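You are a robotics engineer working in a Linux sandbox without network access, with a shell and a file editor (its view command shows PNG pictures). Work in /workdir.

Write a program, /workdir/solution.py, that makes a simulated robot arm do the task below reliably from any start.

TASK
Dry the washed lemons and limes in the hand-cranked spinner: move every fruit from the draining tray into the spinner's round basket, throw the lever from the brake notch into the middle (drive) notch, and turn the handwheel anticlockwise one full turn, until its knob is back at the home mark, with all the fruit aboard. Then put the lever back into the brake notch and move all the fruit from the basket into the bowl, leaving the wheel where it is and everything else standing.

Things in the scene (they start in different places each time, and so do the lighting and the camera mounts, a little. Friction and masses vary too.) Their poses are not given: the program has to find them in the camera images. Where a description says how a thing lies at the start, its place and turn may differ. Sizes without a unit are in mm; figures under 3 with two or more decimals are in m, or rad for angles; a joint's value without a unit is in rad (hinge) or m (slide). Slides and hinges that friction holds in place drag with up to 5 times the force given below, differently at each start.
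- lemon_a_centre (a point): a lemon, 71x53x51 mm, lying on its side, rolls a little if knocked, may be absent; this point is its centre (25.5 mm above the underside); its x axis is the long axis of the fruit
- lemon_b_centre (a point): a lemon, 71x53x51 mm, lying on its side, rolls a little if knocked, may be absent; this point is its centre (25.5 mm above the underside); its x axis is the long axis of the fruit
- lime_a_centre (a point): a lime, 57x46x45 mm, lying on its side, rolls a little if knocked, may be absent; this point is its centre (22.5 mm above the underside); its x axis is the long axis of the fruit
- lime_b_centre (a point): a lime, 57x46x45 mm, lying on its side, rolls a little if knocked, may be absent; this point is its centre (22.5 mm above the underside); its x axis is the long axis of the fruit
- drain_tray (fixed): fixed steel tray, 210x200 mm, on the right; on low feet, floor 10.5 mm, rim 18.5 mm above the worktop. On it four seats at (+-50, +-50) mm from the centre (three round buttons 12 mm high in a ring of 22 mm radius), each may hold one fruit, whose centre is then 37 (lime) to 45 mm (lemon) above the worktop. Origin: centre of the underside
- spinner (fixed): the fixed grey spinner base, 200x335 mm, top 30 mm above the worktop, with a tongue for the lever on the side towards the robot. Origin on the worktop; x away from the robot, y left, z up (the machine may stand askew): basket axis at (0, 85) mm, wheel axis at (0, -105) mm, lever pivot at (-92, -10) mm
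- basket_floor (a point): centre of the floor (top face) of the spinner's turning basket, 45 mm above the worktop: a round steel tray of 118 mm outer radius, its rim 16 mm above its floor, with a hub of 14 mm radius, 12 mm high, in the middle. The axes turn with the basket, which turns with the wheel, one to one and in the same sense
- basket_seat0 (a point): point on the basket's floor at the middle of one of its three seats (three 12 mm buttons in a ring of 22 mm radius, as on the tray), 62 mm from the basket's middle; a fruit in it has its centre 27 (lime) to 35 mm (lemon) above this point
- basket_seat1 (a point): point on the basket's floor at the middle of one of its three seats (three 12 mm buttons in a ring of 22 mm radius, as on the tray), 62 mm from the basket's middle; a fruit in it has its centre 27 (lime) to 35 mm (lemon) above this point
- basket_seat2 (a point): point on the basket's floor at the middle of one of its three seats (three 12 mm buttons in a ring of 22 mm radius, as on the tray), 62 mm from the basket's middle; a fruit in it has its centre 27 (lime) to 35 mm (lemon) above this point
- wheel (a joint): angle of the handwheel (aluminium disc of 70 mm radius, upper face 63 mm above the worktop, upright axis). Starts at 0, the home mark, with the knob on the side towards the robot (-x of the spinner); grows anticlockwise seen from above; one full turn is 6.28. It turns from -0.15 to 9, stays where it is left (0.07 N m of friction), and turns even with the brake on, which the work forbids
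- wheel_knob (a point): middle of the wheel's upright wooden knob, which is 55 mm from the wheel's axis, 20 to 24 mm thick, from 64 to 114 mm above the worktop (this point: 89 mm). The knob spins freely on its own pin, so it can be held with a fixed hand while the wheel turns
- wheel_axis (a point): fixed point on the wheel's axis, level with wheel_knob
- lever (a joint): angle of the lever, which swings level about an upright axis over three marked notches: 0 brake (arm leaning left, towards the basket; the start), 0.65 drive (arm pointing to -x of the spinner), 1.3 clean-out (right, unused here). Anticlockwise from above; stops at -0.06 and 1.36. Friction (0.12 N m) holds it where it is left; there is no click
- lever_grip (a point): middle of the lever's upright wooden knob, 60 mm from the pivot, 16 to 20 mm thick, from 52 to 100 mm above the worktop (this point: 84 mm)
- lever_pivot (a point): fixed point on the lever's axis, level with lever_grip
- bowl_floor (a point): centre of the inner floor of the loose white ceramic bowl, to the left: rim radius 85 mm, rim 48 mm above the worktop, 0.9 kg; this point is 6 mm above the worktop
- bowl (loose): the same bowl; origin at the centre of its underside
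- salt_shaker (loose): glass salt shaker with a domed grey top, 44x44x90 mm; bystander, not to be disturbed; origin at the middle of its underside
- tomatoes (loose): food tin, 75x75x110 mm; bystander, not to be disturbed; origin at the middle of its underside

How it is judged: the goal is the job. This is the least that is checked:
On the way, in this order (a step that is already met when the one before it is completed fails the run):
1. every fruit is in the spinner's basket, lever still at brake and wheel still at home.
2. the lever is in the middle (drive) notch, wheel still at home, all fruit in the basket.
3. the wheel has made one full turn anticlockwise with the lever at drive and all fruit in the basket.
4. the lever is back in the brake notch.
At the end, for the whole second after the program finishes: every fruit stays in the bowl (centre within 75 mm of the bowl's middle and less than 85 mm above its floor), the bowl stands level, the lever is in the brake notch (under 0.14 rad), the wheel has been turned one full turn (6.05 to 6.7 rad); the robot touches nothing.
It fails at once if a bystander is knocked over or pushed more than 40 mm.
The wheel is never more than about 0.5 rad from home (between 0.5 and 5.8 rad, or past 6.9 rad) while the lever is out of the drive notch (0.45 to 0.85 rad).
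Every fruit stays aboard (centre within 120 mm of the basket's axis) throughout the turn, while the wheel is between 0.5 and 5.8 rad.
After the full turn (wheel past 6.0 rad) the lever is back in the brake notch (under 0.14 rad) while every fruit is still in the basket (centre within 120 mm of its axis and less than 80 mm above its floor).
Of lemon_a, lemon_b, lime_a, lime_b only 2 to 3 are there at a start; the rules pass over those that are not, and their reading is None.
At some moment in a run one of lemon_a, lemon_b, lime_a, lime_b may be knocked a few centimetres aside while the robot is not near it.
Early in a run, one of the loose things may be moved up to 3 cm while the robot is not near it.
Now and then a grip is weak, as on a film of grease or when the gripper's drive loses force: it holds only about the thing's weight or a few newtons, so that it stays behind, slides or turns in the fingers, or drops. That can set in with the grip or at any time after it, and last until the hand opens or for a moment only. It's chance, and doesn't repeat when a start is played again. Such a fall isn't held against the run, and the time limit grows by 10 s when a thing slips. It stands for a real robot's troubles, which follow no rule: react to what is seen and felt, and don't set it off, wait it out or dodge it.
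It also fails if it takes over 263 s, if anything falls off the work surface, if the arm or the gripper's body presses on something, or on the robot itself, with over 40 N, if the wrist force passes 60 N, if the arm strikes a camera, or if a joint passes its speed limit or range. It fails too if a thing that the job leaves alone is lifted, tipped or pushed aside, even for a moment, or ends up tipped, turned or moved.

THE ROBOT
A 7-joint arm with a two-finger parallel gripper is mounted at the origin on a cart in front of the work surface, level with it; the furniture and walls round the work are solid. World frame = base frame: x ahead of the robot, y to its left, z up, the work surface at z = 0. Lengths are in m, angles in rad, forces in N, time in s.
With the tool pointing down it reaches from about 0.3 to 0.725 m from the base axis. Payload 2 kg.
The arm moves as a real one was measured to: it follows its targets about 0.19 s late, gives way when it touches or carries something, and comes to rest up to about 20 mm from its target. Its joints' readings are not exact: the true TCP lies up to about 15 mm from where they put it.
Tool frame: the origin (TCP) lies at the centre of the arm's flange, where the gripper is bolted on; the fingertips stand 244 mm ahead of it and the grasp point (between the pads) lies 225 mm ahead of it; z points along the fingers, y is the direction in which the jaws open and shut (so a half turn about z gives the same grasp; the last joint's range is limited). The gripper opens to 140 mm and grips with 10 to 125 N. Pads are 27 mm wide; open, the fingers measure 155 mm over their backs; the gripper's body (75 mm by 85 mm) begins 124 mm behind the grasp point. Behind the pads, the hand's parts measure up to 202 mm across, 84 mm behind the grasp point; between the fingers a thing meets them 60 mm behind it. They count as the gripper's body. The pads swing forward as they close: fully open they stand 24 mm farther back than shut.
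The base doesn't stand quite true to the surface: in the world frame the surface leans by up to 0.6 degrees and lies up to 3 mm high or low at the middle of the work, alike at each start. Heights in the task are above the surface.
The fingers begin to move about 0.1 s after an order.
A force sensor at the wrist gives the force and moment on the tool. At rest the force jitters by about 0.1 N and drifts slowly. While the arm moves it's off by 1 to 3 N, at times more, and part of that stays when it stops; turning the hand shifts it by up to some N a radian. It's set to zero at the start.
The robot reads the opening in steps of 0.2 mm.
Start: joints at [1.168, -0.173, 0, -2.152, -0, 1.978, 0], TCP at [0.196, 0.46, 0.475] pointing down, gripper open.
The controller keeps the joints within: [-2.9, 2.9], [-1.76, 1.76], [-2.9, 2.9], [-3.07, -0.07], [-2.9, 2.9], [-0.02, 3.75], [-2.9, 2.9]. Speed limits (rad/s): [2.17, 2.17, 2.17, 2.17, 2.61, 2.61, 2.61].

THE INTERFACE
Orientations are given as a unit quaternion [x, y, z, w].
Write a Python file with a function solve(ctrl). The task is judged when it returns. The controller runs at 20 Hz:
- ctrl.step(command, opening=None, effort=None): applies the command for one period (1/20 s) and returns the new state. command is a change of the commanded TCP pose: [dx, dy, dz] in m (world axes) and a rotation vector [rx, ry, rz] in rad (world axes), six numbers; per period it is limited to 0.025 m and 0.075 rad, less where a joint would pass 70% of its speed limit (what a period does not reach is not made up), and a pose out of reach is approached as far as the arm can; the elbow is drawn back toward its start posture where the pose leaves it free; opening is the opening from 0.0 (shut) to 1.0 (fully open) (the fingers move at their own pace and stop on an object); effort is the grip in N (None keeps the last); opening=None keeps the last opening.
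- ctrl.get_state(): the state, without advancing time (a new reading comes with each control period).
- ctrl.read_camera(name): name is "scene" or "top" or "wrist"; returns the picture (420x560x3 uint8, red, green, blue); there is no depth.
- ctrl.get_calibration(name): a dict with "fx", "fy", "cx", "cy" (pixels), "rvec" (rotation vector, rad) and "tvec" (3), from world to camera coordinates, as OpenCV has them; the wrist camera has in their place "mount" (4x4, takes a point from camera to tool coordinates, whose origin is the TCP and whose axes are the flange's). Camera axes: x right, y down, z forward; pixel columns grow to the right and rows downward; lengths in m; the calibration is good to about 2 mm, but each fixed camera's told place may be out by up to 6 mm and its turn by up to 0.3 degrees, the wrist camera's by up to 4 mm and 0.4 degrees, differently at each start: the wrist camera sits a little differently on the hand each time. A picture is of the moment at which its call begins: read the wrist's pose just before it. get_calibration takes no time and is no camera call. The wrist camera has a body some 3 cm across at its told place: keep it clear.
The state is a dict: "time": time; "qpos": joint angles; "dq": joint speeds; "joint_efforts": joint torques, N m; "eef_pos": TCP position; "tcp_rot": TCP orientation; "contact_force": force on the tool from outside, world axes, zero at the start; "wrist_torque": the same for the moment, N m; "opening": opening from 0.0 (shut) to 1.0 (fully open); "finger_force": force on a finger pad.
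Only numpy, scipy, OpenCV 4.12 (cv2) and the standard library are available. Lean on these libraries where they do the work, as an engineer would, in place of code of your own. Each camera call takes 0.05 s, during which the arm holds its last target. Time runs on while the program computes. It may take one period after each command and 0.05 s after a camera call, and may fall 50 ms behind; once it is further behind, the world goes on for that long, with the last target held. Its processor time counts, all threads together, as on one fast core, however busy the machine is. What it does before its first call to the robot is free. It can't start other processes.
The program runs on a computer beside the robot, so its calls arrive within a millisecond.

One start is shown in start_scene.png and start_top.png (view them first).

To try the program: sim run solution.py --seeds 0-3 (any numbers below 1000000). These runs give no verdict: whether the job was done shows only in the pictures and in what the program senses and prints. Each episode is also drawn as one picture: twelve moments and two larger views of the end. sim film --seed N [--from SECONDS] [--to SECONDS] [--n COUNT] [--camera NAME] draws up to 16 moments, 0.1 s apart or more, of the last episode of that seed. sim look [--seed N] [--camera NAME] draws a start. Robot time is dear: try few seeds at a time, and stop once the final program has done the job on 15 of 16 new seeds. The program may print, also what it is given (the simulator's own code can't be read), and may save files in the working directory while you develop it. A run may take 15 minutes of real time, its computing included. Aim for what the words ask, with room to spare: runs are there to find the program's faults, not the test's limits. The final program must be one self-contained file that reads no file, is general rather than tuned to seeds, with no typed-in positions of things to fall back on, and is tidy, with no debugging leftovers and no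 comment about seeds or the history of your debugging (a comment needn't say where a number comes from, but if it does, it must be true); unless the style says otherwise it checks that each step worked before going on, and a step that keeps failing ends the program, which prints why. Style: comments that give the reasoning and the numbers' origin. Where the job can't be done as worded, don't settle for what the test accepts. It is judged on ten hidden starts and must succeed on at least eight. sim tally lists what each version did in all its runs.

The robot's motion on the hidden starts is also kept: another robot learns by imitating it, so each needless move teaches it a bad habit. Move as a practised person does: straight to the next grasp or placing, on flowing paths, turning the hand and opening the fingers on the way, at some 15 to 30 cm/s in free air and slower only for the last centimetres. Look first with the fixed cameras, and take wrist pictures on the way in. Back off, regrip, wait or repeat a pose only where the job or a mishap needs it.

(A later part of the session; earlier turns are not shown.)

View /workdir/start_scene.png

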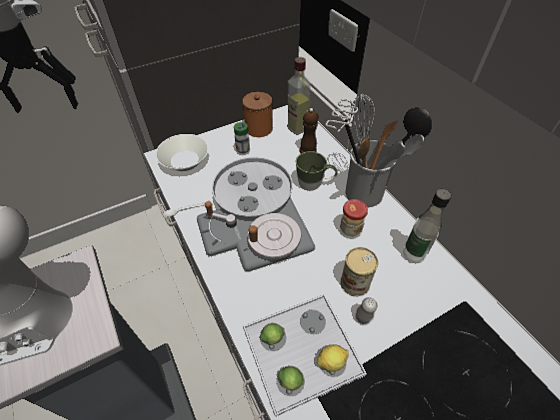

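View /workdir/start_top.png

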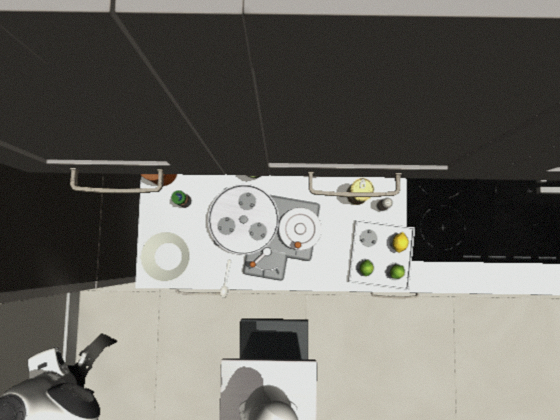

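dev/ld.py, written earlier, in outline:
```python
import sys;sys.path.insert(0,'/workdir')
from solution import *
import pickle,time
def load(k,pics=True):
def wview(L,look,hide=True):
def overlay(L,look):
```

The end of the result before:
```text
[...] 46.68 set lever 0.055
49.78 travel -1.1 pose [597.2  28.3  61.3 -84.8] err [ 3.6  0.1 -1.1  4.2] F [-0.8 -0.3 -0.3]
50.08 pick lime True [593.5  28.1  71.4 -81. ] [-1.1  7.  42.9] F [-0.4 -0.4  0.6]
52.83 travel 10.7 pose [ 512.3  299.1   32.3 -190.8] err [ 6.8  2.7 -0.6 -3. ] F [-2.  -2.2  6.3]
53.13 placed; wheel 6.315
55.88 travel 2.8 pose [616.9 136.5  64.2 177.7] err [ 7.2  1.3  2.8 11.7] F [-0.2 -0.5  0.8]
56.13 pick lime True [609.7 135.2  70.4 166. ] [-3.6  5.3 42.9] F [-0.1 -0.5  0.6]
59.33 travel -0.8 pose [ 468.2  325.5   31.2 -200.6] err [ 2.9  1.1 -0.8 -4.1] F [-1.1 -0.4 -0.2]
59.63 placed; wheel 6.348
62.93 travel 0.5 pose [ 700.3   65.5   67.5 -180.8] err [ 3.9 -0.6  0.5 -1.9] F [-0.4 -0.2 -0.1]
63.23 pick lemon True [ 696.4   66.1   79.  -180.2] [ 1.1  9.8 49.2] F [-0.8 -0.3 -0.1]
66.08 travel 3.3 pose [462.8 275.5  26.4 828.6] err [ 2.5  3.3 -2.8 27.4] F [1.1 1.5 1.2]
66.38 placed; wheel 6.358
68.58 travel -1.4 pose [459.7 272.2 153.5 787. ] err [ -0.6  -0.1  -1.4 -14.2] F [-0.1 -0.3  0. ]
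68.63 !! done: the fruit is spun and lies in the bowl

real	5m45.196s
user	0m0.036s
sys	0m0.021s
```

```bash
cd /workdir; cat > dev/ts.py <<'E'
from ld import *
L=load(int(sys.argv[1]),False);a,b=float(sys.argv[2]),float(sys.argv[3]);n=int(sys.argv[4]) if len(sys.argv)>4 else 1
for st,tg,tr,o,c in L['steps'][::n]:
    if a<=st['time']<=b:
        R=Rotation.from_quat(st['tcp_rot']);p=st['eef_pos']+R.apply(TIP)
        print('%.2f'%st['time'],tg*1e3,'e',(p-tg[:3])*1e3,(R*hand_rotation(tg[3]).inv()).as_rotvec()*1e3,'trim',tr*1e3,'F',st['contact_force'],'gap %.1f %.0f'%(st['opening']*140,st['finger_force']))
E
python3 dev/ts.py 0 17 32 2; python3 dev/ts.py 0 3.5 9.3 2
```

```text
17.06 [562.8  98.8  76.3  15.7] e [ 1.9  1.9 -2.5] [-7.7 -1.3  4.4] trim [  5.7  -3.    7.6 -15.6 -15.7 -16.6] F [ 0.2 -0.3 -0.2] gap 62.0 0
17.16 [562.8  98.8  79.2  15.7] e [ 2.6  2.1 -3.8] [-8.8 -4.3  5.1] trim [  4.7  -3.8   8.4 -13.8 -15.3 -17.6] F [ 0.3 -0.3 -0.5] gap 62.0 0
17.31 [562.8  98.8  91.1  15.7] e [  4.3   0.4 -12.5] [-10.6 -10.1   2.9] trim [  3.9  -4.4   8.6 -12.5 -14.5 -18.4] F [ 0.3 -0.5 -0.7] gap 62.0 0
17.41 [562.4  98.4 104.4  13.3] e [  6.6  -0.5 -22.2] [-11.6 -16.6   3.3] trim [  1.8  -4.5   8.7 -10.  -12.  -18.9] F [ 0.  -0.7 -1.2] gap 62.0 0
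17.56 [557.   92.7 128.1 -16.2] e [ 12.    3.7 -32.7] [-11.7 -20.4  24.9] trim [ -0.1  -4.2   9.5  -8.3  -9.3 -18.9] F [-0.2 -0.7 -0.8] gap 62.0 0
17.66 [548.5  84.  140.9 -62.7] e [ 18.6  11.1 -32.1] [-11.1 -20.1  62.6] trim [ -3.2  -3.3  11.4  -5.7  -4.6 -18. ] F [ 0.9 -0.6 -1.5] gap 62.0 0
17.81 [ 529.9   64.7  151.4 -164.5] e [ 28.9  22.3 -16.1] [ -8.8 -13.8 120.2] trim [ -5.2  -3.2  12.6  -4.3  -1.7 -18. ] F [ 0.  -0.1  0.5] gap 44.5 0
17.91 [ 512.    46.1  154.5 -258.9] e [40.3 32.1 -3.4] [ -8.6 -14.8 167.4] trim [ -9.   -3.4  11.3  -2.5   1.6 -19.6] F [0.6 0.8 0.3] gap 44.0 0
18.06 [ 490.7   24.   154.8 -373.3] e [38.8 30.6  7.3] [ -9.5  -8.9 161.5] trim [-12.4  -4.    8.5  -1.4   3.8 -21.2] F [-0.  -0.9  0. ] gap 44.0 0
18.16 [ 472.9    5.4  153.4 -477.5] e [38.3 32.1  9.4] [ -9.8  -2.4 192. ] trim [-16.9  -4.4   3.7   0.7   5.7 -23.6] F [ 1.5 -1.1  0.8] gap 44.0 0
18.31 [ 458.9   -9.1  144.7 -564.1] e [17.2 18.1 12. ] [ -8.7  19.4 138.3] trim [-18.4  -3.9   1.1   2.1   5.8 -25.1] F [-0.5 -1.3  0.3] gap 44.0 0
18.41 [ 454.8  -13.2  133.5 -599. ] e [ 2.7  8.8 18.3] [ -6.6  27.  105.4] trim [-15.4  -1.5  -0.3   4.3   1.1 -26.4] F [-1.2 -1.8  0.6] gap 44.0 0
18.56 [ 453.8  -14.1  110.5 -618. ] e [-10.4   0.6  27.6] [-4.5 18.7 46.3] trim [-11.4   0.5  -0.9   5.4  -2.8 -26.8] F [-0.5 -1.6 -0.2] gap 44.0 0
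18.66 [ 454.3  -13.5   96.2 -632.1] e [-14.1  -0.2  30.3] [-3.7 12.1 35.3] trim [ -4.4   2.4  -1.4   6.5  -6.9 -26.8] F [-1.  -0.2  0.4] gap 44.0 0
18.76 [ 454.6  -13.    85.8 -640.9] e [-13.1  -0.4  27. ] [-3.2  1.3 23.9] trim [  0.2   2.8  -2.    7.   -8.2 -26.7] F [-1.  -0.9 -0.5] gap 44.0 0
18.86 [ 454.7  -12.8   79.9 -645.3] e [-10.4  -0.1  18.8] [-2.7 -2.5 13.7] trim [  4.1   2.9  -2.8   7.5  -8.2 -26.4] F [-0.7 -0.5 -0.7] gap 44.0 0
18.96 [ 454.8  -12.7   77.7 -647.4] e [-7.   0.2  8.7] [-1.8 -2.2  6.5] trim [  6.9   2.8  -3.1   7.9  -7.8 -26.1] F [ 0.4 -0.6 -0.5] gap 44.0 0
19.06 [ 454.9  -12.7   77.5 -648.3] e [-5.3  0.4 -0.5] [-1.   0.3  2. ] trim [  8.8   2.7  -2.4   8.1  -7.6 -25.6] F [ 0.2 -1.1 -1. ] gap 44.0 0
19.16 [ 454.9  -12.6   77.5 -649. ] e [-4.1  0.4 -5.2] [-0.4  3.1  0. ] trim [ 10.3   2.6  -0.7   8.3  -7.7 -25.2] F [-0.1 -1.  -1.6] gap 44.0 0
19.26 [ 454.9  -12.6   77.5 -649. ] e [-1.7  0.4 -5.2] [-0.3  2.1 -1.3] trim [ 11.4   2.4   1.4   8.3  -8.2 -24.8] F [-0.4 -1.1 -0.3] gap 44.0 0
19.36 [ 454.9  -12.6   77.5 -649. ] e [ 1.9  0.3 -2.9] [-0.4 -3.7 -1.5] trim [ 11.6   2.3   3.    8.4  -8.3 -24.4] F [-0.3 -1.5 -0.1] gap 44.0 0
19.46 [ 454.9  -12.6   77.5 -649. ] e [ 4.9  0.3 -0.7] [-0.5 -8.9 -1.5] trim [ 10.8   2.2   3.8   8.4  -7.6 -24.1] F [-0.1 -1.  -0.4] gap 44.0 0
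19.56 [ 454.9  -12.6   77.5 -649. ] e [6.5 0.2 0.4] [ -0.6 -11.7  -1.5] trim [  9.2   2.1   4.    8.5  -6.1 -23.9] F [ 0.2 -1.  -0.3] gap 44.0 0
19.66 [ 454.9  -12.6   77.5 -649. ] e [6.6 0.2 0.5] [ -0.6 -12.   -1.5] trim [  7.2   2.    3.8   8.6  -4.3 -23.6] F [-0.3 -1.2 -0.6] gap 44.0 0
19.76 [ 454.9  -12.6   77.5 -649. ] e [6.7 0.2 0.5] [ -0.6 -12.   -1.5] trim [  5.2   1.9   3.7   8.7  -2.5 -23.4] F [ 0.  -1.2 -0.6] gap 34.0 0
19.86 [ 454.9  -12.6   77.5 -649. ] e [ 5.6 -0.7  0.9] [-0.3 -9.5 -3.7] trim [  3.3   1.9   3.5   8.8  -0.8 -23.2] F [ 0.4 -1.  -5.4] gap 17.1 49
20.01 [ 454.9  -12.7   77.5 -648.7] e [ 5.5 -0.6  0.8] [-0.2 -9.1 -4.1] trim [  1.6   2.1   3.3   8.8   0.6 -22.6] F [ 1.3 -2.  -0.6] gap 17.1 49
20.11 [ 454.6  -13.    77.5 -640.8] e [ 5.8 -0.2  0.8] [ -0.2  -9.1 -11.9] trim [ -0.9   2.3   2.9   8.9   2.7 -21.8] F [ 1.  -2.1 -0.6] gap 17.1 49
20.21 [ 453.7  -14.3   77.5 -614.6] e [6.7 1.1 0.7] [ -0.   -9.1 -38.1] trim [ -2.5   2.5   2.7   8.9   4.  -21.1] F [ 1.2 -2.1 -0.4] gap 17.1 49
20.31 [ 452.   -16.8   77.5 -564.6] e [8.3 3.6 0.7] [  0.2  -9.  -87.4] trim [ -4.2   2.6   2.5   8.9   5.4 -19.7] F [ 1.4 -2.4  0.3] gap 17.1 49
20.41 [ 449.8  -20.6   77.6 -490.8] e [10.5  7.3  0.6] [   0.5   -8.9 -141.7] trim [ -6.1   2.4   2.3   8.9   6.7 -16. ] F [ 2.7 -0.6 -0. ] gap 17.1 50
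20.51 [ 447.4  -25.6   77.7 -398.7] e [12.1 11.3  0.5] [   1.1   -8.6 -190.4] trim [ -8.3   1.7   2.1   8.9   8.1 -10.6] F [ 0.8 -1.   3. ] gap 17.1 50
20.61 [ 445.3  -31.2   77.8 -299. ] e [11.3 13.2  0.3] [   2.1   -7.7 -218.7] trim [-10.7   0.6   1.9   8.8   9.3  -3.9] F [ 4.1 -0.1  0.3] gap 17.1 49
20.71 [ 443.9  -36.9   78.  -200.9] e [ 9.8 14.1  0.2] [   3.6   -6.9 -223. ] trim [-12.8  -0.5   1.7   8.6  10.5   2.8] F [ 4.8 -0.3 -2. ] gap 17.1 49
20.81 [ 443.1  -42.    78.1 -115. ] e [ 8.1 13.9  0. ] [   5.3   -6.3 -207.3] trim [-14.7  -1.6   1.6   8.1  11.5   8.6] F [ 6.6  0.9 -3. ] gap 17.1 49
20.91 [442.7 -45.9  78.3 -50.4] e [ 6.6 12.4 -0.1] [   7.1   -6.2 -173.5] trim [-16.3  -2.7   1.5   7.3  12.5  13.4] F [ 7.7  1.6 -3.2] gap 16.9 49
21.01 [442.7 -48.3  78.3 -10.2] e [ 5.5 10.3 -0.1] [   8.6   -7.3 -128.7] trim [-17.8  -3.8   1.5   6.2  13.6  17. ] F [ 8.1  2.3 -4. ] gap 17.1 49
21.11 [442.7 -49.4  78.4   7.7] e [ 4.9  7.8 -0.1] [  9.5  -9.1 -82.1] trim [-19.3  -5.    1.5   5.   14.8  19.8] F [ 8.2  2.4 -4.1] gap 17.1 49
21.21 [442.7 -49.6  78.4  11. ] e [ 4.7  5.8 -0.1] [  9.9 -10.8 -43.8] trim [-20.7  -6.1   1.5   3.5  16.3  21.7] F [ 9.5  2.1 -4.6] gap 17.1 49
21.31 [442.7 -49.6  78.4  11. ] e [ 4.6  4.8 -0.1] [ 10.1 -12.1 -22. ] trim [-22.   -7.3   1.5   2.1  18.   23.2] F [ 9.7  1.8 -4.4] gap 17.1 49
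21.41 [442.7 -49.6  78.4  11. ] e [ 4.5  4.4 -0.1] [ 10.1 -13.2 -12.5] trim [-23.4  -8.5   1.5   0.6  19.8  24.3] F [10.3  1.4 -4.9] gap 17.1 49
21.51 [442.7 -49.6  78.4  11. ] e [ 4.5  4.1 -0.1] [ 10.  -14.   -8.2] trim [-24.7  -9.7   1.5  -0.9  21.9  25.2] F [10.8  1.6 -5.2] gap 17.1 49
21.61 [442.7 -49.6  78.4  11. ] e [ 4.5  3.9 -0.1] [  9.5 -14.5  -5.4] trim [-26.1 -10.9   1.5  -2.4  24.   26. ] F [11.   1.5 -5.6] gap 17.1 49
21.71 [442.7 -49.6  78.4  11. ] e [ 4.4  3.8 -0.1] [  8.7 -14.8  -3.2] trim [-27.4 -12.    1.6  -3.8  26.2  26.6] F [11.8  1.9 -5.9] gap 17.1 49
21.81 [442.7 -49.6  78.4  11. ] e [ 4.4  3.6 -0.1] [  7.9 -15.1  -1.3] trim [-28.7 -13.1   1.6  -5.1  28.4  26.9] F [12.2  2.2 -5.8] gap 16.9 49
21.91 [442.7 -49.6  78.4  11. ] e [ 4.4  3.4 -0.1] [  7.2 -15.2   0.3] trim [-30.1 -14.2   1.6  -6.2  30.7  27.1] F [12.8  2.5 -6.4] gap 16.9 49
22.01 [442.7 -49.6  78.4  11. ] e [ 4.4  3.2 -0.1] [  6.8 -15.3   1.5] trim [-31.4 -15.2   1.7  -7.3  33.   27. ] F [13.3  2.9 -6.5] gap 16.9 49
22.11 [442.7 -49.6  78.4  11. ] e [ 4.3  3.  -0.1] [  6.7 -15.4   2.7] trim [-32.7 -16.1   1.7  -8.3  35.3  26.7] F [14.   3.2 -7. ] gap 16.9 49
22.21 [442.7 -49.6  78.4  11. ] e [ 4.3  2.8 -0.1] [  6.7 -15.4   3.7] trim [-34.  -17.    1.7  -9.3  37.6  26.2] F [14.3  3.7 -7.3] gap 16.9 49
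22.31 [442.7 -49.6  78.4  11. ] e [ 4.2  2.6 -0.1] [  6.7 -15.4   4.6] trim [-35.3 -17.8   1.7 -10.3  39.9  25.6] F [14.7  4.5 -7.6] gap 16.9 49
22.41 [442.7 -49.6  78.4  11. ] e [ 4.2  2.4 -0.1] [  6.7 -15.5   5.2] trim [-36.5 -18.6   1.8 -11.3  42.2  24.9] F [15.   4.7 -7.7] gap 16.9 49
22.51 [442.7 -49.6  78.4  11. ] e [ 4.2  2.3 -0.1] [  6.7 -15.4   5.6] trim [-37.8 -19.3   1.8 -12.3  44.5  24.1] F [15.4  5.2 -8. ] gap 16.9 49
22.61 [442.7 -49.6  78.4  11. ] e [ 4.1  2.2 -0.1] [  6.7 -15.4   5.8] trim [-39.  -20.    1.8 -13.3  46.8  23.3] F [16.1  5.3 -8.4] gap 16.9 49
22.71 [442.7 -49.6  78.4  11. ] e [ 4.1  2.1 -0.1] [  6.7 -15.4   5.9] trim [-40.  -20.7   1.9 -14.3  49.1  22.4] F [16.4  5.8 -8.4] gap 16.9 49
22.81 [442.7 -49.6  78.4  11. ] e [ 4.1  2.  -0.1] [  6.4 -15.4   6. ] trim [-40.  -21.3   1.9 -15.3  51.5  21.5] F [16.8  5.9 -8.9] gap 16.9 49
22.91 [442.7 -49.6  78.4  11. ] e [ 4.1  1.9 -0.1] [  6.1 -15.4   6.2] trim [-40.  -21.9   1.9 -16.3  53.8  20.6] F [17.1  6.2 -9.1] gap 16.9 49
23.01 [442.7 -49.6  78.4  11. ] e [ 4.1  1.9 -0.1] [  5.6 -15.3   6.4] trim [-40.  -22.4   2.  -17.2  56.1  19.7] F [17.2  6.1 -9.2] gap 16.9 49
23.11 [442.7 -49.6  78.4  11. ] e [ 4.1  1.8 -0.1] [  5.2 -15.3   6.6] trim [-40.  -23.    2.  -18.   58.4  18.7] F [17.2  6.4 -9.4] gap 16.9 49
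23.21 [442.7 -49.6  78.4  11. ] e [ 4.1  1.7 -0.1] [  4.8 -15.3   6.8] trim [-40.  -23.5   2.  -18.8  60.7  17.7] F [17.4  6.5 -9.5] gap 16.9 49
23.31 [442.7 -49.6  78.4  11. ] e [ 4.1  1.7 -0.1] [  4.5 -15.2   7. ] trim [-32.1 -19.7   2.4 -14.8  51.7  10. ] F [17.5  6.8 -9.8] gap 16.9 49
23.41 [442.7 -49.6  78.4  11. ] e [ 0.6  1.1 -0.7] [ 3.5 -5.9  8.1] trim [-17.2 -11.4   3.   -5.9  30.9  -4.2] F [ 1.3  0.4 -0.5] gap 26.9 0
23.51 [442.7 -49.6  78.4  11. ] e [-9.4 -2.5 -2.8] [ 4.7 16.6 -0.1] trim [ -0.5  -2.4   3.7   3.5   7.2 -17.5] F [-1.4 -1.3 -1.1] gap 43.8 0
23.66 [442.7 -49.6  78.4  11. ] e [-7.6 -2.2 -1.7] [ 5.4 13.4 -1.8] trim [  8.7   2.6   4.3   8.2  -5.6 -23.4] F [ 0.1 -1.  -0.3] gap 44.0 0
23.76 [442.7 -49.6  79.9  11. ] e [-3.6  1.5 -0.6] [ 6.1  6.9 -0.1] trim [ 11.8   3.2   4.8   7.   -8.3 -23.1] F [ 0.2 -0.5 -0.3] gap 44.0 0
23.91 [442.7 -49.6  88.5  11. ] e [ 1.9  4.4 -5.6] [ 4.3 -1.8  1.3] trim [ 12.6   2.6   4.4   6.1  -9.2 -23.1] F [ 0.2 -0.2 -0.1] gap 44.0 0
24.01 [442.7 -49.6  99.7  11. ] e [  4.9   4.5 -14.7] [ 3.6 -7.   1.4] trim [ 11.5   0.6   3.    5.2  -8.6 -23.5] F [-0.  -0.5 -0.6] gap 44.0 0
24.16 [446.4 -53.2 122.7  11. ] e [  6.9   7.5 -31.5] [  2.9 -14.8   1.4] trim [  9.7  -0.7   2.8   4.6  -7.2 -23.7] F [-0.2 -1.1 -1.1] gap 44.0 0
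24.26 [454.  -60.5 137.1  11. ] e [  1.2  14.3 -37.9] [  3.2 -13.7   0.6] trim [  4.8  -2.6   5.4   4.   -3.9 -24. ] F [-0.1  0.3 -2.1] gap 44.0 0
24.41 [474.6 -80.3 151.1  11. ] e [-14.6  28.1 -27.6] [  4.5 -11.7 -11.4] trim [  1.7  -4.1   8.3   3.5  -2.  -23.9] F [-0.  -0.1 -0. ] gap 47.9 0
24.51 [493.  -98.  155.1  11. ] e [-26.4  37.7 -14.4] [  5.2 -18.7 -25.1] trim [ -1.7  -7.1  10.6   2.4   0.9 -20.8] F [-1.4  0.8  0.5] gap 48.1 0
24.66 [ 518.7 -122.8  154.1   11. ] e [-35.6  38.5   9.3] [  5.9 -31.5 -32.7] trim [ -2.6  -9.6  10.    1.6   4.  -16.8] F [ 0.1 -0.8  1.7] gap 48.1 0
24.76 [ 530.4 -134.1  148.7   11. ] e [-35.1  30.8  21.7] [  4.2 -36.3 -34.4] trim [ -1.2 -12.2   4.    0.3  11.3  -9.3] F [-0.7 -1.2  1.4] gap 48.1 0
24.91 [ 538.8 -142.8  132.7   10.7] e [-22.8  11.5  31.6] [ -2.  -29.5 -28.8] trim [  0.8 -12.8  -1.3  -0.2  16.8  -4.2] F [ 0.7 -2.   0.9] gap 48.1 0
25.01 [ 539.5 -145.   118.9    9.8] e [-15.8   2.5  31.5] [ -3.5  -9.1 -24.6] trim [  3.9 -10.4  -7.5   0.4  22.8   2.2] F [ 0.5 -1.2  1.6] gap 48.1 0
25.11 [ 539.2 -145.8  106.7    9.3] e [-10.4  -1.9  24.4] [ -4.3  11.1 -18.5] trim [ 6.1 -8.2 -9.5  0.9 23.3  5.8] F [ 1.1 -0.8 -0. ] gap 48.1 0
25.21 [ 539.1 -146.1   99.1    9. ] e [-6.6 -3.3 11.2] [ -5.7  24.6 -13.4] trim [ 8.1 -6.1 -9.1  1.6 21.1  8.6] F [ 0.6 -0.9 -0.7] gap 48.1 0
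25.31 [ 539.  -146.3   95.8    8.9] e [-4.6 -3.2 -2.4] [-6.7 33.  -9.5] trim [ 9.6 -4.5 -6.2  2.5 17.  10.5] F [ 0.2 -1.6 -1.2] gap 48.1 0
25.41 [ 539.  -146.4   95.2    8.8] e [ -3.   -2.  -11.1] [-7.3 36.4 -5.9] trim [10.8 -3.2 -1.6  3.5 11.9 11.9] F [ 0.1 -0.3 -1.7] gap 48.1 0
25.51 [ 539.  -146.5   95.1    8.7] e [ -1.   -0.6 -12. ] [-7.5 34.5 -2.8] trim [11.5 -2.6  3.4  4.6  6.5 12.7] F [-0.9 -0.7 -0.7] gap 48.1 0
25.61 [ 539.  -146.5   95.1    8.7] e [ 3.3 -0.1 -8.8] [-8.1 26.8 -1.4] trim [11.5 -2.4  7.4  5.8  1.6 13. ] F [ 0.2 -0.7 -0.7] gap 48.1 0
25.71 [ 539.  -146.5   95.1    8.7] e [ 7.2 -0.1 -4.6] [-8.6 17.9 -0.7] trim [10.2 -2.3 10.   7.  -2.1 13.2] F [ 0.3 -1.  -0.2] gap 48.1 0
25.81 [ 539.  -146.5   95.1    8.7] e [ 9.2 -0.3 -0.7] [-8.4 10.5 -0.3] trim [ 7.9 -2.3 11.2  8.3 -4.5 13.3] F [ 0.7 -0.2 -0.2] gap 48.1 0
25.91 [ 539.  -146.5   95.1    8.7] e [10.5 -1.   2.8] [-8.1  4.  -0.2] trim [ 5.  -2.1 11.2  9.6 -5.8 13.4] F [ 0.1 -0.8  0. ] gap 48.1 0
26.01 [ 539.  -146.5   95.1    8.7] e [11.1 -2.   5.2] [-7.4 -0.4 -0.3] trim [ 1.8 -1.8 10.2 10.7 -6.2 13.4] F [ 0.4 -0.5 -0.8] gap 48.1 0
26.11 [ 539.  -146.5   95.1    8.7] e [ 9.5 -2.5  5.7] [-5.9 -0.6 -0.5] trim [-1.5 -1.1  8.6 11.8 -6.1 13.5] F [ 0.2 -0.2 -0.3] gap 48.1 0
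26.21 [ 539.  -146.5   95.1    8.7] e [ 6.4 -0.7  4.9] [ 0.1  1.3 -2.4] trim [-4.1 -0.4  6.9 12.6 -6.2 13.5] F [-0.   3.3  3.1] gap 25.8 2
26.31 [ 539.  -146.5   95.1    8.7] e [6.1 0.1 5.3] [ 0.7 -3.4 -0.9] trim [-5.9 -0.3  5.4 12.5 -6.2 13.8] F [ 3.6 -1.2 -2.3] gap 20.1 50
26.46 [ 539.  -146.7   95.1    8.7] e [6.1 0.4 5.3] [-0.1 -8.6 -0.5] trim [-8.7 -0.3  3.  12.5 -4.9 14. ] F [ 3.6 -0.8  1. ] gap 20.1 50
26.56 [ 539.  -148.1   95.1    8.7] e [6.  1.8 5.2] [ -0.5 -11.4  -0.3] trim [-10.5  -0.4   1.4  12.5  -3.5  14. ] F [ 4.  -0.4  1.9] gap 20.1 50
26.66 [ 539.1 -151.5   95.2    8.7] e [5.8 5.2 5.1] [ -0.9 -14.6   0.2] trim [-12.3  -0.5  -0.2  12.6  -1.7  14.1] F [4.7 0.4 2.7] gap 20.1 50
26.76 [ 539.9 -157.1   95.3    8.7] e [ 5.  10.6  5. ] [  0.2 -17.3   0.7] trim [-14.1  -0.9  -1.7  12.7   0.6  14. ] F [5.2 1.5 2.9] gap 20.1 50
26.86 [ 541.8 -164.4   95.5    8.7] e [ 3.2 16.9  4.9] [  2.3 -19.2   1.5] trim [-15.8  -1.9  -3.3  12.6   3.3  13.9] F [6.1 2.2 2.1] gap 20.1 50
26.96 [ 545.2 -172.4   95.7    8.7] e [-0.  21.7  4.8] [  3.7 -23.1   2.1] trim [-17.4  -3.8  -4.8  12.2   6.3  13.6] F [ 8.   3.1 -0.1] gap 20.1 50
27.06 [ 549.9 -180.1   95.9    8.7] e [-4.  24.2  4.5] [  5.  -29.5   2.3] trim [-18.7  -6.3  -6.3  11.6  10.   13.3] F [9.3 3.6 1.5] gap 20.1 50
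27.16 [ 555.9 -186.8   96.2    8.7] e [-8.4 25.2  4.3] [  6.6 -34.9   2.2] trim [-19.5  -9.4  -7.8  10.8  14.7  12.9] F [8.7 4.6 1.7] gap 20.1 50
27.26 [ 562.9 -192.5   96.5    8.7] e [-12.3  23.8   4.2] [  6.  -38.5   2.5] trim [-19.7 -12.9  -9.2   9.8  20.   12.6] F [5.7 5.9 3.5] gap 20.1 51
27.36 [ 570.7 -196.9   96.8    8.7] e [-15.5  20.7   4. ] [  5.1 -40.3   2. ] trim [-19.5 -16.3 -10.6   8.9  25.9  12.2] F [5.8 6.4 5.2] gap 20.1 51
27.46 [ 579.1 -200.    97.     8.7] e [-18.9  17.5   3.9] [  6.7 -35.6   1.5] trim [-18.7 -19.4 -12.    8.1  31.9  12. ] F [5.1 7.4 5.8] gap 20.1 51
27.56 [ 587.9 -201.7   97.3    8.7] e [-22.2  14.1   3.7] [  8.7 -26.2   1.1] trim [-17.4 -22.2 -13.3   7.   36.9  11.7] F [3.5 7.7 6.5] gap 20.1 51
27.66 [ 596.9 -202.    97.6    8.7] e [-25.1  10.    3.4] [ 11.  -15.6   0.2] trim [-15.5 -24.8 -14.5   5.6  40.4  11.6] F [2.  7.1 8.6] gap 20.1 51
27.76 [ 605.8 -200.8   97.8    8.7] e [-27.1   5.3   3.3] [13.  -5.8 -0.5] trim [-12.8 -26.8 -15.7   3.9  42.4  11.6] F [0.3 6.9 9.5] gap 20.1 51
27.86 [ 614.4 -198.1   98.     8.7] e [-28.    0.1   3.2] [14.7  2.5  0.4] trim [ -9.7 -28.3 -16.8   1.9  42.9  11.7] F [-0.5  6.4 10.4] gap 20.1 51
27.96 [ 622.4 -194.1   98.2    8.7] e [-27.7  -5.2   3. ] [16.2  8.8  3.4] trim [ -6.3 -29.  -17.9  -0.4  42.3  11.5] F [-1.9  5.8 11.1] gap 20.1 51
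28.06 [ 629.7 -188.8   98.3    8.7] e [-26.1 -10.5   3. ] [17.7 12.9  8.3] trim [ -2.9 -28.9 -18.9  -2.8  40.8  10.8] F [-3.   5.4 11.9] gap 20.1 52
28.16 [ 636.  -182.5   98.4    8.7] e [-23.4 -15.4   2.9] [19.5 14.9 14.9] trim [  0.4 -28.  -19.9  -5.6  38.7   9.4] F [-3.   4.4 12.5] gap 20.1 52
28.26 [ 641.2 -175.1   98.4    8.7] e [-20.1 -19.8   2.9] [21.1 15.4 21.5] trim [  3.3 -26.3 -20.8  -8.6  36.5   6.8] F [-4.3  3.6 13.1] gap 20.1 52
28.36 [ 645.2 -167.    98.4    8.7] e [-16.4 -23.7   3. ] [19.  16.4 22.9] trim [  5.7 -24.  -21.7 -11.7  34.1   3.5] F [-5.2  2.7 14.9] gap 20.1 52
28.46 [ 647.7 -158.4   98.4    8.7] e [-11.9 -26.9   3. ] [13.  16.2 21.4] trim [  7.6 -20.9 -22.6 -14.3  31.7   0.1] F [-5.1  1.9 14.8] gap 20.1 52
28.56 [ 648.9 -149.5   98.3    8.7] e [ -6.6 -29.    3.1] [ 6.  14.4 18.7] trim [  8.9 -17.4 -23.5 -16.   29.3  -3. ] F [-4.  -0.2 14.5] gap 20.1 52
28.66 [ 648.5 -140.5   98.1    8.7] e [ -1.2 -30.1   3.2] [-0.9 13.5 15.7] trim [  9.4 -13.6 -24.4 -16.7  27.2  -5.7] F [-2.7 -2.2 14.3] gap 20.1 52
28.76 [ 646.7 -131.7   97.9    8.7] e [  4.5 -30.3   3.4] [-5.9 12.4 12.5] trim [  9.1  -9.7 -25.4 -16.3  25.2  -7.9] F [-1.1 -2.7 14.8] gap 20.1 52
28.86 [ 643.5 -123.3   97.7    8.7] e [ 10.5 -28.9   3.5] [-8.1 11.7  9.4] trim [  7.9  -5.7 -26.3 -15.3  23.4  -9.7] F [-2.5 -3.3 14.6] gap 20.1 52
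28.96 [ 639.  -115.6   97.5    8.7] e [ 15.9 -26.2   3.5] [-9.  13.4  6.8] trim [  5.6  -2.1 -27.2 -14.1  21.6 -11. ] F [-4.1 -3.8 18.7] gap 20.1 52
29.06 [ 633.3 -108.6   97.2    8.7] e [ 20.6 -23.1   3.6] [-9.8 13.5  4.8] trim [  2.7   0.9 -28.1 -12.7  19.5 -11.9] F [-3.  -3.7 19.4] gap 20.1 52
29.16 [ 626.5 -102.7   96.9    8.7] e [ 24.7 -19.9   3.7] [-10.7   9.    3.2] trim [ -0.9   3.4 -29.1 -11.2  17.6 -12.6] F [-2.1 -3.9 19.5] gap 20.1 52
29.26 [618.8 -98.   96.7   8.7] e [ 28.4 -16.3   3.9] [-10.9   0.4   2. ] trim [ -5.1   5.4 -30.1  -9.5  16.6 -13. ] F [-1.1 -4.2 20.3] gap 20.1 52
29.36 [610.5 -94.6  96.4   8.7] e [ 31.4 -12.2   4. ] [-10.7  -9.9   1.4] trim [ -9.8   6.9 -31.1  -7.9  16.9 -13.2] F [ 0.8 -4.  20.7] gap 20.1 52
29.46 [601.8 -92.6  96.1   8.7] e [33.4 -7.3  4.2] [-10.3 -19.5   1.7] trim [-14.8   7.9 -32.1  -6.3  18.8 -13.5] F [ 1.7 -2.7 20.6] gap 20.1 52
29.56 [592.8 -92.1  95.8   8.7] e [33.6 -1.9  4.2] [ -9.7 -26.7   2.7] trim [-20.    8.1 -33.2  -4.8  22.  -13.7] F [ 2.7 -1.7 20.8] gap 20.1 52
29.66 [583.8 -93.   95.6   8.7] e [32.   3.4  4.3] [ -9.1 -30.4   4. ] trim [-25.    7.5 -34.3  -3.4  26.2 -14.2] F [ 3.2 -0.8 20.9] gap 20.1 52
29.76 [575.2 -95.4  95.4   8.7] e [28.5  8.1  4.3] [ -8.8 -30.7   4.8] trim [-29.2   6.2 -35.5  -2.   30.8 -14.8] F [ 3.3 -1.1 21.7] gap 20.1 52
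29.86 [567.  -99.2  95.2   8.7] e [24.  11.4  4.3] [ -9.2 -29.5   1.2] trim [-32.4   4.4 -36.6  -0.7  35.3 -15.5] F [ 3.5 -2.1 22.2] gap 20.1 52
29.96 [ 559.6 -104.2   95.1    8.7] e [19.6 13.1  4.3] [ -9.7 -28.6  -7.2] trim [-34.5   2.5 -37.8   0.7  39.7 -15.4] F [ 3.1 -2.  23.1] gap 20.1 52
30.06 [ 553.  -110.4   95.     8.7] e [15.8 13.7  4.3] [-10.4 -28.2 -19.1] trim [-35.6   1.  -39.    2.2  44.  -13.9] F [ 4.1 -1.5 23.1] gap 20.1 52
30.16 [ 547.6 -117.5   94.9    8.7] e [12.9 13.8  4.3] [-11.2 -28.4 -26.7] trim [-36.1   0.1 -40.    3.8  48.2 -10.6] F [ 4.3 -1.8 23.8] gap 20.1 52
30.26 [ 543.4 -125.5   94.9    8.7] e [10.6 13.9  4.3] [-12.1 -28.7 -27.6] trim [-36.3  -0.3 -40.    5.5  52.5  -6.6] F [ 4.8 -1.  23.7] gap 20.1 52
30.36 [ 540.7 -133.3   95.     8.7] e [ 8.7 13.6  4.3] [-13.1 -28.6 -25.1] trim [-36.6  -0.2 -40.    7.3  56.8  -2.5] F [ 5.9 -1.2 23.4] gap 20.1 52
30.46 [ 539.4 -139.9   95.     8.7] e [ 7.  12.2  4.3] [-14.  -28.1 -20.9] trim [-37.1   0.1 -40.    9.3  61.1   1.1] F [ 6.5 -0.9 22.7] gap 20.1 52
30.56 [ 539.  -144.4   95.1    8.7] e [5.7 9.8 4.3] [-14.4 -28.  -16.6] trim [-37.9   0.6 -40.   11.5  65.3   4.1] F [ 8.  -0.5 22.5] gap 20.1 52
30.66 [ 539.  -146.8   95.1    8.7] e [5.2 7.4 4.4] [-13.4 -29.9 -12.9] trim [-38.9   0.8 -40.   13.6  69.5   6.4] F [ 9.9 -0.3 19.2] gap 20.1 52
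30.76 [ 539.  -147.5   95.1    8.7] e [5.  5.8 4.4] [-11.6 -31.5  -9.6] trim [-40.    0.7 -40.   15.5  74.1   8.2] F [10.5  0.4 19.4] gap 20.1 52
30.86 [ 539.  -147.6   95.1    8.7] e [4.9 5.2 4.4] [-10.1 -32.1  -6.7] trim [-40.    0.1 -40.   17.2  78.8   9.6] F [11.2  0.9 19.4] gap 20.1 52
30.96 [ 539.  -147.6   95.1    8.7] e [4.9 5.2 4.4] [ -9.5 -32.2  -4.3] trim [-40.   -1.  -40.   18.7  83.7  10.5] F [11.1  1.2 20. ] gap 20.1 52
31.06 [ 539.  -147.6   95.1    8.7] e [5.  5.  4.4] [ -9.2 -32.4  -2.6] trim [-40.   -2.4 -40.   20.1  88.5  11. ] F [10.5  1.4 20.7] gap 20.1 52
31.16 [ 539.  -147.6   95.1    8.7] e [5.1 4.2 4.4] [ -9.3 -32.5  -1.5] trim [-40.   -3.8 -40.   21.5  93.4  11.4] F [ 9.3  1.5 21.5] gap 20.1 52
31.26 [ 539.  -147.6   95.1    8.7] e [5.1 2.8 4.4] [ -9.4 -32.5  -1. ] trim [-40.   -4.9 -40.   22.9  98.2  11.6] F [ 8.9  1.8 21.1] gap 20.1 52
31.36 [ 539.  -147.6   95.1    8.7] e [5.1 1.3 4.4] [ -9.  -30.6  -0.8] trim [-40.   -5.6 -40.   24.3 103.1  11.7] F [ 9.2  1.7 20.9] gap 20.1 52
31.46 [ 539.  -147.6   95.1    8.7] e [5.2 0.2 4.4] [ -8.  -26.9  -0.6] trim [-33.3  -5.2 -31.8  23.2  88.6  12.1] F [ 9.2  1.9 21.5] gap 20.1 52
31.56 [ 539.  -147.6   95.1    8.7] e [1.9 0.3 2.2] [ -4.5 -14.1  -0.8] trim [-21.   -3.7 -16.2  19.2  53.3  12.7] F [ 1.3 -0.5  2.8] gap 30.1 0
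31.66 [ 539.  -147.6   95.1    8.7] e [-12.7   1.2 -11. ] [ 5.8 24.9 -1.9] trim [-6.5 -2.3  1.1 14.  13.6 13.3] F [-0.7 -0.7 -1.6] gap 47.9 0
31.81 [ 539.  -147.6   95.2    8.7] e [-13.1   0.3 -13.1] [ 6.6 28.  -1.5] trim [ 2.4 -1.6 11.6 10.7 -8.6 13.6] F [-0.5 -0.8 -1.5] gap 48.1 0
31.91 [ 539.  -147.6   96.6    8.7] e [-5.7 -0.5 -6.3] [ 2.4 11.1  0.4] trim [  7.7  -1.6  17.    9.4 -14.3  13.9] F [ 0.2 -0.2 -1.9] gap 48.1 0
3.56 [ 433.5 -312.5  143.6 1238.9] e [-17.7  49.6   6.7] [ 22.9 -12.8  11.3] trim [ 10.3 -15.6   0.5 -37.7  11.1  14.7] F [-1.   0.1 -0.3] gap 73.6 0
3.71 [ 438.6 -329.   129.5 1207. ] e [-9.1 33.4 18.7] [ 21.3 -18.5  29.7] trim [ 10.9 -16.3   0.9 -41.5  13.2  15.8] F [ 0.2 -0.9  0.4] gap 73.6 0
3.81 [ 439.6 -332.1  115.5 1169.8] e [-3.  18.7 28.9] [  4.9 -12.6  52.7] trim [ 10.8 -17.9  -0.5 -45.6  17.   17. ] F [ 0.7 -0.1  0.9] gap 73.6 0
3.96 [ 439.5 -331.9   89.9 1143.6] e [ 3.9  2.1 37.3] [-16.8   0.5  42.1] trim [  9.8 -18.2  -2.5 -45.9  18.7  17.3] F [ 0.8 -0.9  0.6] gap 73.6 0
4.06 [ 439.3 -331.2   71.9 1123.8] e [ 4.4 -2.7 38.6] [-25.6  14.5  42.7] trim [  7.5 -16.9  -5.2 -41.6  18.   16.8] F [ 0.2 -1.1  1.1] gap 73.6 0
4.21 [ 439.3 -330.6   48.7 1111.6] e [ 5.  -4.8 31.9] [-30.3  24.3  27.3] trim [  5.9 -15.7  -6.3 -37.6  15.7  16.3] F [ 1.5  0.2 -0.8] gap 73.6 0
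4.31 [ 439.4 -330.    38.1 1103.4] e [ 2.3 -5.6 23.6] [-31.1  31.9  23.4] trim [  3.9 -13.6  -6.  -30.6   9.9  15.1] F [ 0.4 -0.6 -0.3] gap 73.6 0
4.41 [ 439.5 -329.6   32.  1099. ] e [-0.  -5.2 12.6] [-28.8  33.6  17.8] trim [  3.3 -12.2  -4.8 -26.    5.1  14.4] F [ 0.2  0.1 -1.1] gap 73.6 0
4.51 [ 439.5 -329.5   29.5 1097. ] e [-3.1 -4.9  2.4] [-26.6  36.4  12.3] trim [  3.5 -10.8  -2.8 -21.7  -0.1  13.8] F [-0.3  0.1 -1.5] gap 73.6 0
4.61 [ 439.5 -329.4   29.2 1096. ] e [-4.8 -4.5 -3.8] [-23.4  36.1  10.2] trim [  4.6  -9.5  -0.2 -17.8  -5.5  13.1] F [-0.2  0.3 -0.8] gap 73.6 0
4.71 [ 439.5 -329.3   29.3 1095.4] e [-4.3 -4.7 -6. ] [-19.9  32.1   8.5] trim [  6.   -8.2   2.4 -14.4 -10.8  12.2] F [-0.1  0.1 -0.7] gap 73.6 0
4.81 [ 439.5 -329.3   29.3 1095.4] e [-3.  -4.1 -6.6] [-15.3  26.4   6.9] trim [  7.2  -6.9   4.9 -11.6 -15.4  11.3] F [-0.2  0.1 -0.6] gap 73.6 0
4.91 [ 439.5 -329.3   29.3 1095.4] e [-0.8 -2.4 -5.6] [-8.8 18.4  6.3] trim [  7.9  -5.8   7.   -9.5 -19.1  10.5] F [-0.5  0.2 -0.9] gap 73.6 0
5.01 [ 439.5 -329.3   29.3 1095.4] e [ 2.2 -0.5 -3.3] [-2.5  8.6  6.3] trim [  7.9  -5.2   8.6  -8.5 -21.5   9.6] F [-0.  -0.3 -0.6] gap 73.6 0
5.11 [ 439.5 -329.3   29.3 1095.4] e [ 4.5  0.4 -0.7] [1.2 0.6 9.2] trim [  7.1  -5.2   9.5  -8.2 -22.5   8.6] F [ 0.2 -0.6 -0.3] gap 73.6 0
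5.21 [ 439.5 -329.3   29.3 1095.4] e [5.7 0.2 1.6] [ 2.8 -4.7 13.3] trim [  5.6  -5.3   9.5  -8.5 -22.4   7.1] F [-0.2 -0.1 -0.6] gap 73.6 0
5.31 [ 439.5 -329.3   29.3 1095.4] e [ 5.8 -0.5  3.1] [ 3.6 -7.4 17. ] trim [  3.9  -5.3   8.9  -8.9 -21.5   4.9] F [ 0.3 -0.1 -0.6] gap 63.6 0
5.41 [ 439.5 -329.3   29.3 1095.4] e [0.2 0.9 2.8] [10.3  0.3 18.1] trim [  2.3  -5.1   7.9  -9.6 -20.5   2.2] F [-1.3  0.6  4.2] gap 42.9 28
5.56 [ 439.5 -329.3   29.7 1095.4] e [0.2 0.5 4.2] [10.5 -6.2 16.7] trim [  2.2  -5.4   6.8 -11.1 -20.2  -0.5] F [ 0.3 -0.2 -0.7] gap 42.6 30
5.66 [ 439.5 -329.3   32.6 1095.4] e [0.1 0.6 0.5] [10.2 -6.  15.4] trim [  2.1  -5.6   4.9 -13.5 -18.8  -4.2] F [-0.9  0.1  2.4] gap 42.6 31
5.81 [ 439.5 -329.3   44.4 1095.4] e [  0.    0.5 -11.1] [ 7.6 -3.5 12. ] trim [  2.1  -5.7   3.8 -15.  -18.   -6.4] F [ 0.2 -0.2  0.1] gap 42.6 30
5.91 [ 439.8 -328.7   57.7 1093.1] e [ -0.2  -0.6 -23.3] [ 4.  -1.9 13. ] trim [  2.1  -6.    3.5 -16.6 -17.2  -9. ] F [-0.3 -0.  -2.1] gap 42.6 30
6.06 [ 443.  -320.4   83.3 1064.7] e [ -0.8 -11.7 -39.4] [-11.2  -6.2  36.4] trim [  2.   -5.8   4.8 -16.9 -16.9 -10.6] F [-0.5 -0.6 -1.1] gap 42.6 30
6.16 [ 448.  -307.3  101.3 1020.2] e [ -3.9 -23.  -45.7] [-14.9  -9.8  69.5] trim [  0.8  -4.2   9.2 -14.2 -15.2 -12.5] F [-0.5 -2.1 -2.4] gap 42.6 30
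6.31 [ 456.3 -285.9  120.4  947.3] e [ -7.1 -29.  -35.4] [-9.5 -9.8 89.6] trim [ -0.   -2.6  12.6 -12.  -13.8 -13.6] F [-0.8  0.3 -1.2] gap 42.6 30
6.41 [ 466.2 -260.2  138.7  859.5] e [-10.6 -40.  -32.1] [ -5.3 -18.1 136.9] trim [ -1.3  -1.   15.7 -10.2 -11.2 -14.9] F [ 0.6 -0.7 -1.2] gap 42.6 30
6.56 [ 476.5 -233.5  153.1  768.5] e [-10.9 -34.5 -16.4] [  3.  -20.2 122.3] trim [ -2.5  -0.6  15.5  -9.8  -8.3 -15.6] F [-0.1 -0.1 -0. ] gap 42.6 30
6.66 [ 487.3 -205.6  163.7  673.3] e [-13.2 -38.9 -11. ] [  4.7 -24.8 158.6] trim [ -3.9  -1.4  12.6 -10.8  -3.7 -16.3] F [ 0.   0.5 -0.5] gap 42.6 30
6.81 [ 498.4 -177.   169.5  575.7] e [-13.4 -31.5  -2.7] [  7.9 -22.8 135.1] trim [ -5.1  -3.5   9.5 -11.9  -0.  -16.8] F [ 0.4  0.3 -0.2] gap 42.6 30
6.91 [ 509.7 -147.6  172.   475.7] e [-17.4 -38.9  -1.2] [  7.2 -21.3 169.4] trim [ -5.8  -7.    5.8 -14.    4.9 -17.6] F [ 0.4 -0.6 -0.3] gap 42.6 30
7.06 [ 521.1 -118.   173.1  374.8] e [-18.6 -36.1  -1.3] [  7.2 -17.  140.2] trim [ -6.   -9.7   4.1 -15.3   7.9 -18.1] F [ 0.8 -0.4 -0.7] gap 42.6 30
7.16 [532.6 -88.1 173.5 272.8] e [-23.9 -44.8  -1.2] [  5.6 -15.7 173.3] trim [ -4.6 -11.8   3.5 -17.1  11.5 -18.7] F [-0.3 -0.9 -1.2] gap 42.6 30
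7.31 [544.3 -58.1 172.  170.3] e [-23.4 -42.1   1.4] [  3.2 -13.1 142.2] trim [ -3.  -13.1   3.3 -18.1  13.7 -19. ] F [-0.1 -1.  -1.5] gap 42.6 30
7.41 [556.  -27.7 165.   66.8] e [-25.7 -50.4   8.4] [  1.2 -12.2 175.5] trim [  0.2 -12.9   3.1 -19.   16.6 -19.5] F [-0.1 -0.8 -1.4] gap 42.6 30
7.56 [563.4  -9.7 141.3   7.8] e [-17.7 -33.2  27.7] [ 0.1 -8.1 98.8] trim [  2.  -12.8   2.8 -19.2  18.4 -19.7] F [ 1.2 -1.1 -0.3] gap 42.6 30
7.66 [564.4  -9.8 122.7  13. ] e [-12.2 -10.7  36.9] [ 0.7  4.  38. ] trim [  4.7 -11.3   0.9 -19.3  19.8 -20.1] F [0.1 1.  0.6] gap 42.6 30
7.81 [565.1  -9.9  97.1  16.8] e [-7.   1.6 36.1] [ 0.2 17.7  6.6] trim [  6.5 -12.4  -0.6 -19.4  18.8 -20.2] F [ 0.1 -0.5 -0.7] gap 42.6 30
7.91 [565.5  -9.8  85.2  18. ] e [-4.2  0.2 28.7] [-0.5 24.3  0.3] trim [  8.5 -14.4  -1.6 -19.4  14.5 -20.1] F [-0.5 -0.7 -0.5] gap 42.6 30
8.01 [565.7  -9.7  78.1  18.4] e [ 0.  -2.1 17.4] [-1.5 24.8 -3.5] trim [  9.  -14.7  -1.3 -19.3  10.8 -19.8] F [ 0.4 -1.  -1.3] gap 42.6 30
8.11 [565.8  -9.6  75.2  18.5] e [ 2.8 -4.   5.7] [-2.2 25.4 -6.4] trim [  8.6 -14.1  -0.1 -19.1   7.1 -19.2] F [ 0.5 -1.3 -1.4] gap 42.6 30
8.21 [565.8  -9.6  74.7  18.5] e [ 4.2 -4.7 -2.5] [-2.6 25.  -7.3] trim [  7.5 -12.9   2.1 -18.7   3.2 -18.2] F [-0.2 -1.3 -2.6] gap 42.6 30
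8.31 [565.8  -9.6  74.8  18.6] e [ 4.7 -4.8 -4.8] [-2.7 22.7 -7.4] trim [  6.1 -11.5   4.6 -18.3  -0.4 -17.1] F [-0.4 -0.9 -1.1] gap 42.6 30
8.41 [565.8  -9.6  74.8  18.6] e [ 5.9 -4.8 -4.2] [-2.8 19.3 -7.3] trim [  4.6 -10.1   6.6 -17.9  -3.7 -16. ] F [ 0.3 -1.1 -1.1] gap 42.6 30
8.51 [565.8  -9.6  74.8  18.6] e [ 6.6 -4.8 -2.8] [-2.8 16.1 -7.3] trim [  2.7  -8.7   8.  -17.5  -6.5 -14.9] F [ 0.2 -0.8 -1.3] gap 42.6 30
8.61 [565.8  -9.6  74.8  18.6] e [ 6.3 -4.7 -0.8] [-2.7 13.  -7.2] trim [  0.7  -7.2   8.8 -17.1  -8.8 -13.8] F [ 0.5 -0.8 -1.5] gap 42.6 30
8.71 [565.8  -9.6  74.8  18.6] e [ 5.  -4.1  0.9] [-2.4 10.2 -6.3] trim [ -1.1  -5.8   9.  -16.7 -10.6 -12.8] F [ 0.3 -0.6 -1.1] gap 42.6 30
8.81 [565.8  -9.6  74.8  18.6] e [ 3.1 -2.9  2.1] [-1.9  7.9 -4.6] trim [ -2.4  -4.7   8.6 -16.4 -12.1 -11.9] F [ 0.2 -0.9 -0.9] gap 42.6 30
8.91 [565.8  -9.6  74.8  18.6] e [ 1.1 -1.6  2.6] [-1.4  6.1 -2.6] trim [ -3.2  -3.9   7.9 -16.1 -13.2 -11.3] F [-0.1 -0.7 -1. ] gap 42.6 30
9.01 [565.8  -9.6  74.8  18.6] e [-0.5 -0.5  2.6] [-1.   4.2 -1. ] trim [ -3.4  -3.5   7.2 -15.9 -14.  -10.9] F [ 0.3  0.4 -0.7] gap 56.5 0
9.11 [565.8  -9.6  74.8  18.6] e [-1.4  0.2  2.4] [-0.9  2.7  0.4] trim [ -3.2  -3.5   6.4 -15.8 -14.6 -10.9] F [ 0.1 -0.4 -0.5] gap 56.5 0
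9.26 [565.8  -9.6  76.3  18.6] e [-2.   0.4  0.2] [-0.9  1.2  0.7] trim [ -2.4  -3.6   5.5 -15.6 -15.  -11. ] F [-0.1 -0.7 -0.3] gap 56.5 0
```

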